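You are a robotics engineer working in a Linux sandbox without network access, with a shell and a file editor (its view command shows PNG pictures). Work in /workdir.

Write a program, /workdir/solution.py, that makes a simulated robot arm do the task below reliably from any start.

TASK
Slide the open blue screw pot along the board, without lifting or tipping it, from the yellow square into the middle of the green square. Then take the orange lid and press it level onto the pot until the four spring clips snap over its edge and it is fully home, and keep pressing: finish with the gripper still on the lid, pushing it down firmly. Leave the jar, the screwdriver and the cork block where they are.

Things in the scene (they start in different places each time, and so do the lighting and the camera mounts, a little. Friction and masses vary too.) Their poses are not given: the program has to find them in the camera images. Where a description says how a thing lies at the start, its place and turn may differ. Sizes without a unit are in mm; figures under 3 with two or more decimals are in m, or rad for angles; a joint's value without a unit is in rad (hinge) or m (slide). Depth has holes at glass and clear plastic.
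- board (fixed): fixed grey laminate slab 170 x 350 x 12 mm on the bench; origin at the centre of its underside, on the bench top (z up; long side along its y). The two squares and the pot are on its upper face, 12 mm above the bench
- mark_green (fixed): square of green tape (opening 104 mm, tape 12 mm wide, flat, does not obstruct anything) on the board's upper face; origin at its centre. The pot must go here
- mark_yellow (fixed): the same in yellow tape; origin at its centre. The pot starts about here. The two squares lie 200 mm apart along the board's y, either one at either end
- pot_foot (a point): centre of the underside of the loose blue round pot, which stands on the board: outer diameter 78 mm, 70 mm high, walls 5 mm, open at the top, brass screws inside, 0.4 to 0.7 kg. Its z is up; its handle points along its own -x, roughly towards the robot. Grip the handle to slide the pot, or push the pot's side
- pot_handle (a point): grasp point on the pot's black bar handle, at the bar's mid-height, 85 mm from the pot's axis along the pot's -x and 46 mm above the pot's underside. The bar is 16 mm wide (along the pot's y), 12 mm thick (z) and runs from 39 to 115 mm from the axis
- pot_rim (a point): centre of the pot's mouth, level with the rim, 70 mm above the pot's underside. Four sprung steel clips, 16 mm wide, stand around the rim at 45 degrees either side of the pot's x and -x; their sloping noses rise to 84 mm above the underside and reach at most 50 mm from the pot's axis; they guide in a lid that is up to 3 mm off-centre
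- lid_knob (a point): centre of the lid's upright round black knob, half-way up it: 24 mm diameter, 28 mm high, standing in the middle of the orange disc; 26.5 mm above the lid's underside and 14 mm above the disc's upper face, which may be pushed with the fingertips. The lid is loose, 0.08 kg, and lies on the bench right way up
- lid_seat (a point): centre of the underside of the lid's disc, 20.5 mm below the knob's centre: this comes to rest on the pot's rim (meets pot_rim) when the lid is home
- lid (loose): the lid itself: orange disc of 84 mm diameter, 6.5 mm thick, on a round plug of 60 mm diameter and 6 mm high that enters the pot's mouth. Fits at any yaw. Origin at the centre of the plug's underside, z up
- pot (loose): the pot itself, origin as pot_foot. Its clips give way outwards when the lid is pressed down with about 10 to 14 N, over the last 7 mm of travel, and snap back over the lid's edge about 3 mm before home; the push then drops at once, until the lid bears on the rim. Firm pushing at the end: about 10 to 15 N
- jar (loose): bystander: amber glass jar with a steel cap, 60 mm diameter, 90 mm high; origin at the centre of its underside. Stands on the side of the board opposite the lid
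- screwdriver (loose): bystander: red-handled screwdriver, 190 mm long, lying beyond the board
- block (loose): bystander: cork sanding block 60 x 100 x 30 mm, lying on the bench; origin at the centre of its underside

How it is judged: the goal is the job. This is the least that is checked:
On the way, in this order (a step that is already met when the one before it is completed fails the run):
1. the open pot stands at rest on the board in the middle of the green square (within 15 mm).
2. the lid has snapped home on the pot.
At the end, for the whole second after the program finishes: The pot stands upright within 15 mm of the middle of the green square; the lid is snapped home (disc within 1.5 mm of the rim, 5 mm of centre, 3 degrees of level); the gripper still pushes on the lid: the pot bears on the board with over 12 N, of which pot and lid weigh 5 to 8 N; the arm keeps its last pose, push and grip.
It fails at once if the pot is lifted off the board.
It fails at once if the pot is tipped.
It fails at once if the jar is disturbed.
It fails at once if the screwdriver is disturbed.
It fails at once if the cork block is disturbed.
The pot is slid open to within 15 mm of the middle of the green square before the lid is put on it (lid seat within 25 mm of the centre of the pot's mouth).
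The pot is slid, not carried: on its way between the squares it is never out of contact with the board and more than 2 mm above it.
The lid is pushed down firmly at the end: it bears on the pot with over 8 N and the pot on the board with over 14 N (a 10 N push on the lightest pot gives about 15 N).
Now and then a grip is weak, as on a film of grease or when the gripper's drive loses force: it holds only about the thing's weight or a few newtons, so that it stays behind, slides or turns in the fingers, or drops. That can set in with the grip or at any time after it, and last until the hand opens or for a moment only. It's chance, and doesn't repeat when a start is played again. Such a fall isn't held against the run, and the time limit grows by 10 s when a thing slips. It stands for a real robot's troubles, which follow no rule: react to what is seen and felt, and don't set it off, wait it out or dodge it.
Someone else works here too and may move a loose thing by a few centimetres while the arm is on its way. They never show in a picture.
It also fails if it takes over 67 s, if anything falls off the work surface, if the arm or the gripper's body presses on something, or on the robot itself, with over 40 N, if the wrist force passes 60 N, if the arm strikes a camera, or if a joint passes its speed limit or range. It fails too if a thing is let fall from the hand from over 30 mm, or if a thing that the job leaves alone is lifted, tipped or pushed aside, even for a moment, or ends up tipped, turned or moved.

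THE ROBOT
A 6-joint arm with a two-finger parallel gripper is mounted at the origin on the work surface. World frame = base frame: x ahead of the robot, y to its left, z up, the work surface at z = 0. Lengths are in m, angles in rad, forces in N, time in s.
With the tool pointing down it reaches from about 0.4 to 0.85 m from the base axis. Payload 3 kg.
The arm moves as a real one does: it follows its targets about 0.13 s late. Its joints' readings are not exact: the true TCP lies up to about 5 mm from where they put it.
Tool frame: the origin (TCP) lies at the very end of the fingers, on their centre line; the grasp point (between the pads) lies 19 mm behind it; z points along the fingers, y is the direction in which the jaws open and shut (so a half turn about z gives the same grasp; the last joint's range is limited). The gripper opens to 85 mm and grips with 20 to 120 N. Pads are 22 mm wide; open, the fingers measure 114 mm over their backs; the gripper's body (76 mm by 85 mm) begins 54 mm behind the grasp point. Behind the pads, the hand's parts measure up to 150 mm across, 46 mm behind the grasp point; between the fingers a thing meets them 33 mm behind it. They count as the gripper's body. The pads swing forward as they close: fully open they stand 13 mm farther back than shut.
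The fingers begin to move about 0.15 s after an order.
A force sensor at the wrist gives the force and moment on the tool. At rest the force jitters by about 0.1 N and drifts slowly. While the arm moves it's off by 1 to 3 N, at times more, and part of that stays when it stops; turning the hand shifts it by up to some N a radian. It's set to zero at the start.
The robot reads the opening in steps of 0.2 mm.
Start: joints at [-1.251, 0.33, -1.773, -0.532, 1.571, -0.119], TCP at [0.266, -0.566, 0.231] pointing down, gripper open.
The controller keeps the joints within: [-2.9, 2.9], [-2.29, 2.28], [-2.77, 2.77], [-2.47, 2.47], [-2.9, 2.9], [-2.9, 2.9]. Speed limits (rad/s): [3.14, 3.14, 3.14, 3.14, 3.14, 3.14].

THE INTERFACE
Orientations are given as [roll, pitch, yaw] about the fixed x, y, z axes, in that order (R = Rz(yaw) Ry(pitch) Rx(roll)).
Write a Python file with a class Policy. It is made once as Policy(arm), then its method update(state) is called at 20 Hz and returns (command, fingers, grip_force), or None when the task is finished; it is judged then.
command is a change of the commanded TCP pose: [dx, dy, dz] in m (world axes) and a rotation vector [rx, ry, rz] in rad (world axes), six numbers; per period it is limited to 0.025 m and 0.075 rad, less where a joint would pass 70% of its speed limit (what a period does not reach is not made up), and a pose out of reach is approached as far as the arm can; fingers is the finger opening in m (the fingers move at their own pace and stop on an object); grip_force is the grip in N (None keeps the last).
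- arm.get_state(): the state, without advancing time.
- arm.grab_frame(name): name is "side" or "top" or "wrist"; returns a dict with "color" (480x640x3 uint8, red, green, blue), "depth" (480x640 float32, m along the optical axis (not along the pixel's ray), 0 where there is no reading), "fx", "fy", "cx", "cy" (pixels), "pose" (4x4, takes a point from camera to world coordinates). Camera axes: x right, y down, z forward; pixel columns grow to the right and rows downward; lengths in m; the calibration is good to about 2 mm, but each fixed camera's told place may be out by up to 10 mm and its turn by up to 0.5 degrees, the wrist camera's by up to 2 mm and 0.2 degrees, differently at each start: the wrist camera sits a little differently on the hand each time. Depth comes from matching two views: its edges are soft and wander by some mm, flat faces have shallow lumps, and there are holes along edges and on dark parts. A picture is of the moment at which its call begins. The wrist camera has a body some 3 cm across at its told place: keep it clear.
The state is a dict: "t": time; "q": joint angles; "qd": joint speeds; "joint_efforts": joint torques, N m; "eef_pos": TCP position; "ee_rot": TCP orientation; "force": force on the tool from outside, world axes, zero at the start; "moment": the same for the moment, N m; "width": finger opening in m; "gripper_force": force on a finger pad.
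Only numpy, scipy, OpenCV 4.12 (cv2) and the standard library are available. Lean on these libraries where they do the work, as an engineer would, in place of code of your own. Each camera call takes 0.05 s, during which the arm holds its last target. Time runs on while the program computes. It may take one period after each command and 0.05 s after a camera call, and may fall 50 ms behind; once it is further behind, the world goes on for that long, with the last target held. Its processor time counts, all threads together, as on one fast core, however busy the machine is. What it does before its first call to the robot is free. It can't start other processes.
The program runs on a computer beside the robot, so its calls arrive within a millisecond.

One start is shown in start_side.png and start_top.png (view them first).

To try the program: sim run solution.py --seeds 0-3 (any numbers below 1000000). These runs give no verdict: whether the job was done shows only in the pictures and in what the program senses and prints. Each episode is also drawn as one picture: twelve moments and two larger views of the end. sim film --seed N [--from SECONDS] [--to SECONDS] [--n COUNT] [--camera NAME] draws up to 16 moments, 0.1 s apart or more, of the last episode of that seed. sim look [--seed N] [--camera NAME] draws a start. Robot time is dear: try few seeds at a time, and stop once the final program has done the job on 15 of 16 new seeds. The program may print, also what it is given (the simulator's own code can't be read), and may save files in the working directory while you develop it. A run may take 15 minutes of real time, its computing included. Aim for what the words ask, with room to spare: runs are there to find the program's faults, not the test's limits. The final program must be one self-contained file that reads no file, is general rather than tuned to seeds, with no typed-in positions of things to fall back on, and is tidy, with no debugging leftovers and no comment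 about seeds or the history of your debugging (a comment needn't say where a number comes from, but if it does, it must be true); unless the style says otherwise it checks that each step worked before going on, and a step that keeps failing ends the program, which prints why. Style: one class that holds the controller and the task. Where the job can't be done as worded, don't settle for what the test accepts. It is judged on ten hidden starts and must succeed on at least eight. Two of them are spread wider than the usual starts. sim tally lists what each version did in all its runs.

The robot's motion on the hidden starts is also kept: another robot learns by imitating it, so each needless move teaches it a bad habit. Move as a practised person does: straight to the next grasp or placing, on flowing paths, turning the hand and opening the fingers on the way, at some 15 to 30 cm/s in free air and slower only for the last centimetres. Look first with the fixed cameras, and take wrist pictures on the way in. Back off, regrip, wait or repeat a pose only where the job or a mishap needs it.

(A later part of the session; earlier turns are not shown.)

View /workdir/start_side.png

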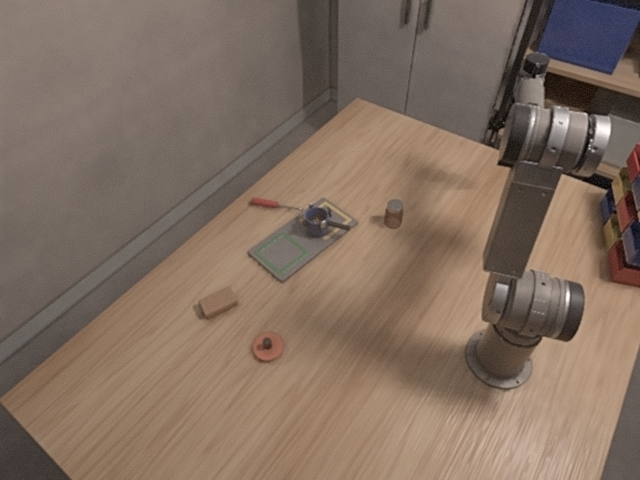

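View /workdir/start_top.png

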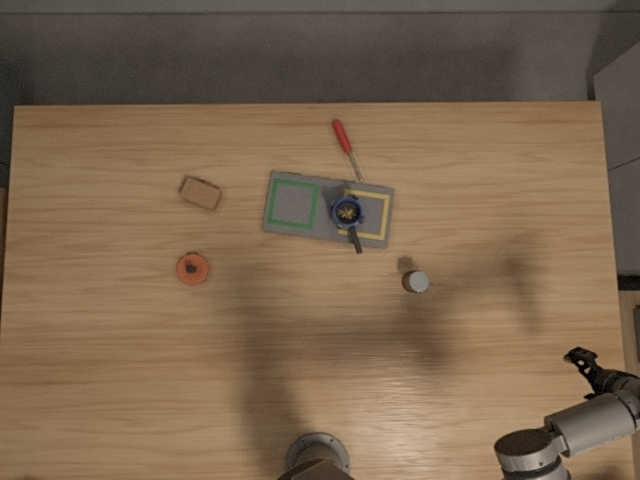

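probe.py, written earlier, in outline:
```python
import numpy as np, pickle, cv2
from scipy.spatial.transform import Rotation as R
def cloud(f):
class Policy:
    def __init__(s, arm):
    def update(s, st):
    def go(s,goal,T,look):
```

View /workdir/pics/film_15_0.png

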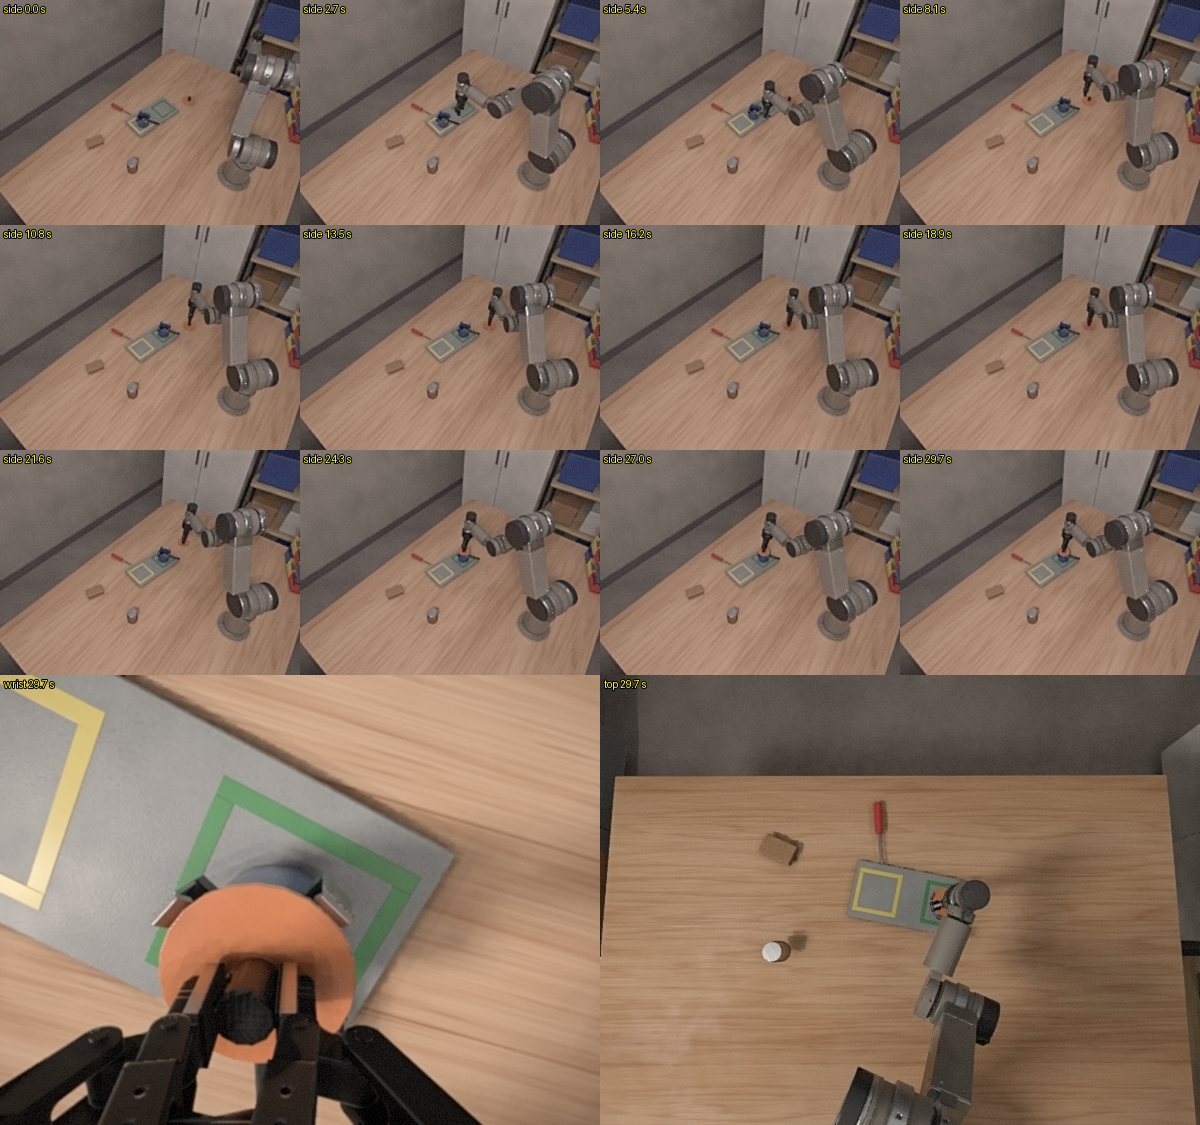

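```bash
cd /workdir; cat > k.py <<'E'
import pickle,numpy as np
np.set_printoptions(precision=2,suppress=True,linewidth=200,floatmode='fixed')
from scipy.optimize import least_squares
L,E=pickle.load(open('data/run010.log','rb'))
q=np.array([s['q'] for _,s,_ in L]);p=np.array([s['eef_pos'] for _,s,_ in L]);c=np.array([x for *_,x in L]);t=np.array([s['t'] for _,s,_ in L]);tau=np.array([s['joint_efforts'] for _,s,_ in L])
m=t<8.5
def loc(p,q1): return np.c_[p[:,0]*np.cos(q1)+p[:,1]*np.sin(q1),-p[:,0]*np.sin(q1)+p[:,1]*np.cos(q1),p[:,2]]
l=loc(p,q[:,0]);print(l[::20],q[::20])
def fk(a,q): return np.c_[a[0]+a[1]*np.sin(q[:,1])+a[2]*np.sin(q[:,1]-q[:,2]), a[3]+a[1]*np.cos(q[:,1])+a[2]*np.cos(q[:,1]-q[:,2])]
s=least_squares(lambda a:(fk(a,q[m])-l[m][:,[0,2]]).ravel(),[0,.4,.4,0]);print(s.x*1e3,np.std(s.fun)*1e3)
d=l[m,1].mean();print(d)
for i in np.flatnonzero((t>2.8)&(t<7.6)):
    r=np.sqrt(c[i,0]**2+c[i,1]**2-d*d)
    x=least_squares(lambda x:fk(s.x,np.array([[0,*x]]))[0]-[r,c[i,2]],q[i,1:3]).x
    print('%.2f'%t[i],x*1e3,q[i,1:3]*1e3,(x-q[i,1:3])*1e3,tau[i,1:3])
E
python3 k.py
cat > v6.py <<'E'
import pickle,glob,cv2,numpy as np,sys
from probe import cloud
from scipy.spatial.transform import Rotation as R
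fs=[pickle.load(open(f,'rb')) for f in sorted(glob.glob('data/run010_*.pkl'))]
rows=[]
for T in (8.25,9.65,20.6,28.2):
    f=min(fs,key=lambda f:abs(f['st']['t']-T));P=cloud(f)
    z0={8.25:.0095,9.65:.0095,20.6:.0095,28.2:.087}[T]
    h=cv2.applyColorMap(np.clip((P[...,2]-z0+.005)/.04*255,0,255).astype('u1'),cv2.COLORMAP_TURBO); h[f['depth']==0]=0
    r,g,b=np.log(cv2.GaussianBlur(f['color'],(3,3),0).astype('f4')+4).transpose(2,0,1)
    m=((r-g>.36)&(g-b>.1)).astype('u1')*255
    rows.append(np.vstack([x[120:,60:500] for x in (f['color'][...,::-1],h,np.dstack([m]*3))]))
cv2.imwrite('a.png',np.hstack(rows))
E
python3 v6.py
```

View /workdir/a.png

```text
[[0.62 0.07 0.23]
 [0.53 0.07 0.20]
 [0.48 0.07 0.16]
 [0.53 0.07 0.05]
 [0.53 0.07 0.04]
 [0.53 0.07 0.04]
 [0.53 0.07 0.05]
 [0.59 0.07 0.04]
 [0.60 0.07 0.02]
 [0.60 0.07 0.03]
 [0.60 0.06 0.01]
 [0.60 0.07 0.06]
 [0.60 0.06 0.01]
 [0.60 0.07 0.02]
 [0.60 0.07 0.02]
 [0.60 0.07 0.02]
 [0.60 0.09 0.01]
 [0.59 0.09 0.08]
 [0.60 0.09 0.10]
 [0.60 0.09 0.10]
 [0.60 0.09 0.09]
 [0.60 0.09 0.09]
 [0.60 0.09 0.09]] [[-1.25  0.33 -1.77 -0.53  1.57 -0.12]
 [-1.02  0.16 -2.11 -0.70  1.57 -0.26]
 [-0.49  0.15 -2.32 -0.91  1.57 -0.34]
 [-0.11  0.61 -2.23 -1.27  1.57 -0.38]
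 [-0.14  0.62 -2.24 -1.29  1.57 -0.42]
 [-0.42  0.62 -2.25 -1.30  1.57 -0.69]
 [-0.47  0.60 -2.23 -1.25  1.57 -0.74]
 [-0.72  0.69 -2.03 -1.14  1.57 -0.99]
 [-0.71  0.74 -1.95 -1.05  1.54 -0.97]
 [-0.72  0.72 -1.97 -1.05  1.57 -0.99]
 [-0.70  0.76 -1.98 -1.16  1.52 -0.97]
 [-0.74  0.68 -2.03 -1.19  1.57 -1.00]
 [-0.70  0.76 -1.97 -1.12  1.52 -0.97]
 [-0.71  0.75 -1.94 -1.06  1.54 -0.98]
 [-0.72  0.74 -1.94 -1.02  1.56 -0.99]
 [-0.72  0.74 -1.93 -1.01  1.55 -0.98]
 [-0.75  0.75 -1.95 -1.05  1.63 -1.02]
 [-0.72  0.57 -1.97 -0.93  1.63 -0.99]
 [-0.40  0.54 -1.97 -0.95  1.65 -0.67]
 [-0.40  0.56 -1.99 -1.00  1.66 -0.67]
 [-0.40  0.58 -1.99 -1.02  1.66 -0.67]
 [-0.40  0.58 -1.99 -1.02  1.66 -0.67]
 [-0.40  0.58 -1.99 -1.02  1.66 -0.67]]
[232.28 361.47 314.53  48.67] 0.7949059877338965
0.07419880198740851
2.85 [  444.41 -2217.65] [  359.53 -2210.35] [84.88 -7.30] [ 5.87 24.66]
2.90 [  502.96 -2225.48] [  378.90 -2210.29] [124.06 -15.19] [ 3.38 11.26]
3.00 [  532.76 -2227.94] [  418.15 -2211.26] [114.62 -16.68] [ 8.34 -1.91]
3.05 [  560.21 -2229.36] [  442.03 -2214.17] [118.18 -15.19] [11.34 -2.93]
3.10 [  601.63 -2230.02] [  473.49 -2218.32] [128.14 -11.70] [ 0.26 -1.14]
3.20 [  614.04 -2229.88] [  527.84 -2224.11] [86.20 -5.77] [-3.10 -1.11]
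3.25 [  621.18 -2229.73] [  550.55 -2225.11] [70.62 -4.62] [-1.79 -2.79]
3.30 [  624.76 -2229.63] [  573.45 -2225.93] [51.31 -3.71] [-10.88  -2.12]
3.40 [  624.76 -2229.63] [  602.46 -2226.82] [22.31 -2.81] [-11.86  -3.01]
3.45 [  624.76 -2229.63] [  609.92 -2227.29] [14.84 -2.34] [-10.85  -3.29]
3.50 [  624.76 -2229.63] [  614.85 -2227.77] [ 9.91 -1.86] [-10.76  -3.37]
3.60 [  624.76 -2229.63] [  619.45 -2228.46] [ 5.31 -1.18] [-9.65 -3.64]
3.65 [  624.76 -2229.63] [  620.52 -2228.73] [ 4.24 -0.91] [-9.35 -3.72]
3.70 [  624.76 -2229.63] [  621.21 -2228.94] [ 3.55 -0.70] [-9.23 -3.76]
3.75 [  624.76 -2229.63] [  621.66 -2229.05] [ 3.11 -0.58] [-9.17 -3.81]
3.80 [  624.76 -2229.63] [  622.06 -2229.18] [ 2.70 -0.45] [-9.11 -3.81]
3.85 [  624.76 -2229.63] [  622.24 -2229.31] [ 2.52 -0.32] [-9.13 -3.83]
3.90 [  624.76 -2229.63] [  622.46 -2229.39] [ 2.30 -0.24] [-9.10 -3.83]
3.95 [  624.76 -2229.63] [  622.54 -2229.45] [ 2.23 -0.19] [-9.15 -3.84]
4.00 [  624.76 -2229.63] [  622.61 -2229.42] [ 2.15 -0.22] [-8.19 -3.97]
4.05 [  624.75 -2229.67] [  622.67 -2229.50] [ 2.08 -0.17] [-7.75 -4.12]
4.15 [  624.69 -2229.89] [  622.67 -2229.43] [ 2.02 -0.46] [-6.94 -4.40]
4.20 [  624.52 -2230.47] [  622.63 -2229.43] [ 1.88 -1.04] [-6.57 -4.69]
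4.25 [  623.75 -2233.06] [  622.61 -2229.45] [ 1.14 -3.62] [-6.60 -5.42]
4.35 [  623.16 -2235.06] [  622.63 -2229.48] [ 0.53 -5.58] [-7.60 -7.56]
4.40 [  622.47 -2237.40] [  622.66 -2230.72] [-0.19 -6.67] [-10.68  -5.66]
4.45 [  621.02 -2242.37] [  622.63 -2232.40] [-1.61 -9.97] [-14.55  -5.67]
4.55 [  620.35 -2244.68] [  622.60 -2235.58] [-2.25 -9.10] [-20.98  -7.15]
4.60 [  619.74 -2246.80] [  622.60 -2237.53] [-2.87 -9.28] [-26.79  -7.64]
4.65 [  618.67 -2250.48] [  622.60 -2239.91] [ -3.92 -10.58] [-31.47  -8.14]
4.75 [  618.23 -2252.03] [  622.58 -2244.04] [-4.35 -7.99] [-37.27  -8.51]
4.80 [  617.84 -2253.40] [  622.56 -2246.05] [-4.73 -7.35] [-41.55  -8.16]
4.85 [  617.22 -2255.55] [  622.54 -2248.10] [-5.31 -7.45] [-44.84  -7.97]
4.95 [  617.00 -2256.34] [  622.61 -2251.22] [-5.61 -5.13] [-48.63  -8.32]
5.00 [  616.83 -2256.94] [  622.56 -2252.51] [-5.74 -4.43] [-51.10  -7.95]
5.05 [  616.65 -2257.56] [  622.57 -2253.73] [-5.92 -3.84] [-52.89  -8.18]
5.15 [  616.64 -2257.59] [  622.57 -2255.49] [-5.93 -2.10] [-54.59  -8.06]
5.20 [  616.69 -2257.42] [  622.60 -2255.97] [-5.91 -1.45] [-55.32  -7.95]
5.25 [  616.95 -2256.51] [  622.57 -2256.34] [-5.63 -0.17] [-55.57  -8.19]
5.35 [  617.16 -2255.77] [  622.59 -2256.52] [-5.43  0.75] [-55.23  -8.13]
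5.40 [  617.43 -2254.83] [  622.61 -2256.52] [-5.19  1.69] [-54.13  -6.50]
5.45 [  618.12 -2252.39] [  622.62 -2256.53] [-4.50  4.14] [-52.87  -4.31]
5.55 [  618.56 -2250.89] [  622.56 -2256.56] [-4.01  5.67] [-50.47   0.08]
5.60 [  619.05 -2249.19] [  622.59 -2256.50] [-3.55  7.31] [-47.55   4.83]
5.65 [  620.19 -2245.23] [  622.62 -2256.48] [-2.43 11.25] [-44.78   9.93]
5.75 [  620.85 -2242.96] [  622.55 -2256.50] [-1.70 13.54] [-40.28  18.49]
5.80 [  621.56 -2240.51] [  622.59 -2256.47] [-1.02 15.96] [-35.55  25.19]
5.85 [  623.07 -2235.36] [  622.57 -2255.00] [ 0.50 19.64] [-31.14  23.73]
5.95 [  623.76 -2233.01] [  622.60 -2251.35] [ 1.17 18.34] [-24.70  25.44]
6.00 [  624.35 -2231.04] [  622.59 -2249.26] [ 1.76 18.22] [-19.76  27.43]
6.05 [  625.07 -2228.60] [  622.63 -2245.58] [ 2.44 16.98] [-17.72  26.81]
6.15 [  625.22 -2228.10] [  622.63 -2238.47] [ 2.59 10.37] [-15.21  27.98]
6.20 [  625.27 -2227.93] [  622.69 -2235.96] [2.58 8.03] [-12.81  29.05]
6.25 [  625.27 -2227.92] [  622.66 -2233.68] [2.61 5.76] [-11.09  29.05]
6.35 [  625.27 -2227.92] [  622.67 -2230.68] [2.60 2.76] [-8.87 29.06]
6.40 [  625.27 -2227.92] [  622.68 -2229.93] [2.59 2.01] [-7.90 29.24]
6.45 [  625.27 -2227.92] [  622.70 -2229.39] [2.57 1.47] [-6.83 29.30]
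6.55 [  625.27 -2227.92] [  622.94 -2228.61] [2.34 0.69] [-11.46  28.75]
6.60 [  625.27 -2227.92] [  623.53 -2228.47] [1.74 0.55] [-12.75  29.55]
6.65 [  625.27 -2227.92] [  623.80 -2228.34] [1.47 0.42] [-12.57  29.43]
6.70 [  625.27 -2227.92] [  623.88 -2228.18] [1.39 0.26] [-12.44  29.40]
6.75 [  625.27 -2227.92] [  623.87 -2227.62] [ 1.40 -0.30] [-12.64  26.73]
6.80 [  625.27 -2227.92] [  623.84 -2227.33] [ 1.43 -0.59] [-12.99  26.77]
6.85 [  624.92 -2227.93] [  623.88 -2227.26] [ 1.05 -0.67] [-13.37  26.94]
6.95 [  622.54 -2227.99] [  623.86 -2227.22] [-1.31 -0.77] [-14.42  26.92]
7.00 [  616.36 -2228.13] [  623.83 -2227.25] [-7.48 -0.88] [-18.23  26.88]
7.05 [  588.17 -2229.19] [  623.86 -2227.23] [-35.68  -1.97] [-33.24  26.44]
7.15 [  565.40 -2234.06] [  623.38 -2227.26] [-57.98  -6.80] [-80.88  24.95]
7.20 [  537.41 -2242.59] [  615.48 -2227.29] [-78.07 -15.30] [-83.32  21.18]
7.25 [  473.55 -2252.15] [  599.09 -2227.27] [-125.54  -24.87] [-78.18   9.92]
7.35 [  443.03 -2248.27] [  559.78 -2228.84] [-116.74  -19.43] [-80.58  -4.45]
7.40 [  416.25 -2241.83] [  534.43 -2233.43] [-118.17   -8.40] [-85.45  -0.86]
7.45 [  379.16 -2225.68] [  501.00 -2236.51] [-121.83   10.82] [-71.17  -0.00]
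7.55 [  370.16 -2216.47] [  444.55 -2236.71] [-74.39  20.25] [-65.18  17.02]
```

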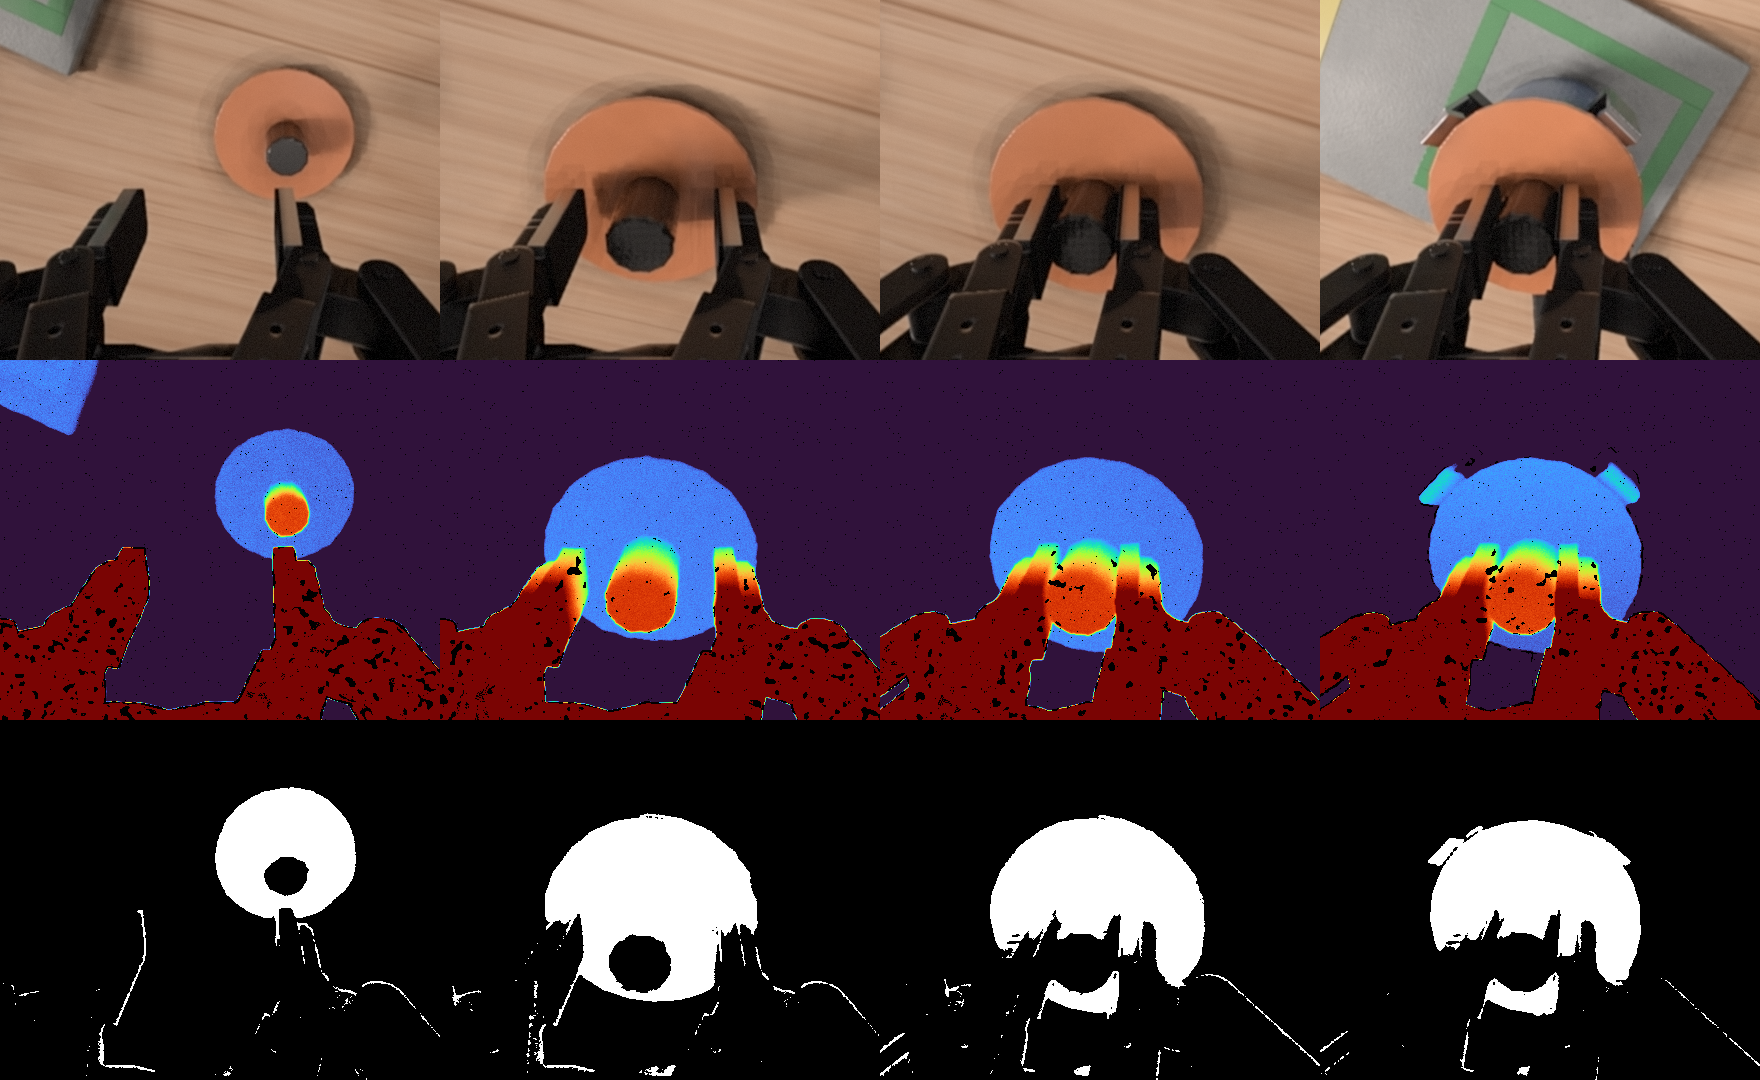

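```bash
cd /workdir; cat > exp.py <<'E'

import pickle
_P=Policy
class Policy(_P):
    def hold(s):
        while s.time_left()>-.5: yield
    def task(s):
        u=np.array([np.cos(-1.13),np.sin(-1.13)]); out=[]
        for dr,K,KI,pulse in [(-.04,0,0,0),(-.015,0,0,0),(.04,0,0,0),(-.04,2,0,0),(-.04,3,3,0),(-.015,3,3,0),(.04,3,3,0),(-.04,1,4,.005),(-.015,1,4,.005),(-.04,2,4,.004)]:
            s.stroke(np.r_[u*.56,.10,0,0,-1.13]-s.goal(),.25); yield from s.hold()
            s.stroke(s.shift(z=-.058),.2); yield from s.hold()
            z0=s.state['eef_pos'][2]; b=s.base[2]; I=pulse; log=[]; trim=0
            d=s.shift(xy=u*dr); s.strokes.append((d,s.now(),2.0,.45))
            while s.time_left()>-.4:
                e=z0-s.state['eef_pos'][2]; I+=KI*e*.05
                new=K*e+I; s.base[2]+=new-trim; trim=new
                log.append((-e*1e3,trim*1e3,s.state['q'][1]*1e3,s.state['joint_efforts'][1],s.state['q'][2]*1e3,s.state['joint_efforts'][2])); yield
            log=np.array(log); out.append(log); np.set_printoptions(precision=1,suppress=True,linewidth=250)
            print(dr,K,KI,pulse); print(' z',log[::2,0]); print(' trim',log[::2,1]); print(' tau',log[::2,3].round()); print(' q2',log[::2,2]-log[0,2])
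E
cat solution.py exp.py > e.py; sim run e.py --seeds 1
```

```text
seed 1: stopped at 34.99 s: the force at the wrist passed 60 N (34.99 s)
  peaks (forces smoothed over 0.04 s; joint_speed as a share of its limit): {'wrist_N': 78.89, 'joint_speed': 0.45}
  printed:
    -0.04 0 0 0
     z [-0.   0.  -0.  -0.2 -1.1 -2.4 -3.4 -2.3 -1.4 -0.8 -0.4 -0.2 -0.1 -0.1 -0.  -0.   0.   0.   0.   0.   0.   0.   0.   0.1]
     trim [0. 0. 0. 0. 0. 0. 0. 0. 0. 0. 0. 0. 0. 0. 0. 0. 0. 0. 0. 0. 0. 0. 0. 0.]
     tau [-11. -11. -13. -20. -36. -60. -71. -69. -68. -68. -68. -68. -67. -67. -67. -67. -66. -66. -66. -66. -65. -65. -65. -65.]
     q2 [  0.    0.    0.1   0.1   0.1   0.1  -1.1  -5.7 -10.2 -14.1 -17.5 -20.6 -23.4 -26.1 -28.8 -31.4 -34.  -36.4 -38.6 -40.2 -41.  -41.3 -41.3 -41.4]
    -0.015 0 0 0
     z [-0.  -0.2 -0.2 -0.4 -0.7 -1.2 -1.7 -2.4 -2.9 -2.6 -1.7 -1.1 -0.7 -0.5 -0.4 -0.3 -0.3 -0.3 -0.3 -0.3 -0.3 -0.3 -0.3 -0.3]
     trim [0. 0. 0. 0. 0. 0. 0. 0. 0. 0. 0. 0. 0. 0. 0. 0. 0. 0. 0. 0. 0. 0. 0. 0.]
     tau [-11. -11. -11. -14. -19. -28. -40. -54. -71. -69. -69. -69. -68. -68. -68. -68. -68. -68. -68. -68. -68. -68. -68. -68.]
     q2 [  0.    0.2   0.2   0.2   0.2   0.2   0.2   0.2   0.2  -1.4  -4.1  -6.3  -8.   -9.5 -10.7 -11.9 -13.  -14.1 -15.  -15.6 -16.  -16.1 -16.1 -16.2]
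    0.04 0 0 0
     z [-0.  -0.1 -0.3 -0.6 -1.5 -0.6 -0.5 -0.4 -0.3 -0.3 -0.3 -0.3 -0.3 -0.3 -0.2 -0.3 -0.3 -0.3 -0.3 -0.3 -0.3 -0.3 -0.3 -0.3 -0.3]
     trim [0. 0. 0. 0. 0. 0. 0. 0. 0. 0. 0. 0. 0. 0. 0. 0. 0. 0. 0. 0. 0. 0. 0. 0. 0.]
     tau [-11. -11. -10. -10. -11. -10. -11. -11. -11. -11. -12. -12. -12. -12. -12. -13. -13. -13. -13. -14. -14. -14. -14. -14. -14.]
     q2 [ 0.   0.1  0.4  1.   2.6  4.9  7.8 10.8 13.8 16.9 20.  23.1 26.3 29.5 32.7 35.9 39.3 42.5 45.4 47.5 48.7 49.1 49.1 49.2 49.2]
    -0.04 2 0 0
     z [-0.  -0.1 -0.  -0.3 -1.3 -2.6  0.6  1.3  1.9 -0.6 -2.7  0.7  1.3 -0.1 -1.8 -1.4  1.8  2.  -0.  -1.4 -0.3  1.1  0.7 -0.1 -0.1]
     trim [ 0.   0.1  0.   0.7  2.5  5.1 -1.3 -2.6 -3.7  1.1  5.4 -1.5 -2.7  0.3  3.6  2.8 -3.6 -4.   0.   2.9  0.6 -2.2 -1.4  0.2  0.2]
     tau [-11. -11. -14. -21. -46. -75. -65. -27.  -8. -14. -78. -67. -18. -14. -68. -71. -56.  -5. -10. -54. -68. -49.  -6. -10. -31.]
     q2 [  0.    0.2   0.2   0.2   0.2  -1.5 -12.3 -15.3 -14.3 -10.2 -10.6 -22.5 -28.7 -24.4 -24.4 -30.6 -41.7 -40.1 -34.6 -33.8 -38.  -43.8 -43.1 -40.2 -40.2]
    -0.04 3 3 0
     z [ -0.   -0.1  -0.3  -1.   -1.9   2.2   1.4  -1.5  -1.5   3.8  -1.3  -3.8   5.3  -0.1  -7.1   7.7   3.  -13.9   6.   17.7 -10.7 -18.9  11.9  19. ]
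     trim [  0.    0.5   1.1   3.4   6.5  -6.1  -4.2   4.8   5.5 -11.4   3.7  12.4 -15.6  -0.3  22.6 -22.7 -10.6  43.6 -15.8 -56.3  29.6  60.1 -33.  -60.5]
     tau [ -11.  -11.  -21.  -44.  -76.  -62.   -3.  -18.  -80.  -49.  -12.  -95.  -45.    0. -106.  -38.   24.  -96.  -61.   52.  -31. -130.  -33.   51.]
     q2 [   0.     0.2    0.2    0.2   -1.3  -12.8  -12.3   -3.2   -8.2  -26.6  -14.6   -9.6  -40.1  -26.7   -6.2  -57.4  -43.9   11.1  -60.7 -100.5   -1.1   25.   -85.6 -108.4]
    -0.015 3 3 0
     z [-0.  -0.1 -0.2 -0.5 -1.1 -0.4  1.8  0.1 -1.2  0.2  1.6 -0.7 -1.6  1.4  1.2 -1.5 -0.6  2.1 -0.8 -2.1  2.1  1.  -2.8  1. ]
     trim [ 0.   0.5  0.8  1.7  3.9  2.1 -5.1 -0.1  4.   0.1 -4.6  2.3  5.4 -3.7 -3.5  4.7  2.5 -6.3  2.5  7.  -6.1 -3.3  8.9 -2.5]
     tau [-11. -11. -18. -31. -60. -72. -53. -11. -48. -72. -35. -14. -75. -65.   1. -19. -75. -51. -11. -80. -59.  -0. -29. -67.]
     q2 [  0.    0.1   0.1   0.1   0.1  -2.8  -8.6  -4.3  -0.8  -5.6 -12.1  -6.6  -5.2 -13.8 -16.2  -7.9 -11.5 -21.2 -14.   -9.9 -23.1 -21.2  -7.6 -19.6]
    0.04 3 3 0
     z [ -0.   -0.1  -0.1  -0.1  -0.6  -0.1   0.7  -0.7  -0.9  -0.7   0.8   2.   -3.7  -0.8   3.9  -2.4  -3.5   6.2  -0.5  -9.1  10.1   6.5 -19.4  -3.2  26.3]
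     trim [  0.    0.4   0.4   0.4   2.1   0.7  -1.9   2.2   3.1   2.9  -1.6  -5.9  11.8   3.6 -11.3   7.4  12.3 -18.1   1.   29.6 -29.2 -21.6  60.5  14.6 -80.1]
     tau [ -11.  -11.  -13.   -9.  -11.  -14.   -8.  -12.  -32.  -49.  -34.   -4.  -23.  -78.  -12.  -16.  -99.  -45.   -4. -112.  -39.   30.  -71. -109.   -6.]
     q2 [  0.    0.2   0.2   0.1   1.1   2.6   4.   11.5  14.6  14.7  14.7  17.8  33.1  29.1  19.3  39.8  48.4  24.   45.9  71.   19.7  32.2 102.1  59.1 -19.2]
seed 1 drawn, picture: /workdir/pics/film_16_1.png
1 run
```

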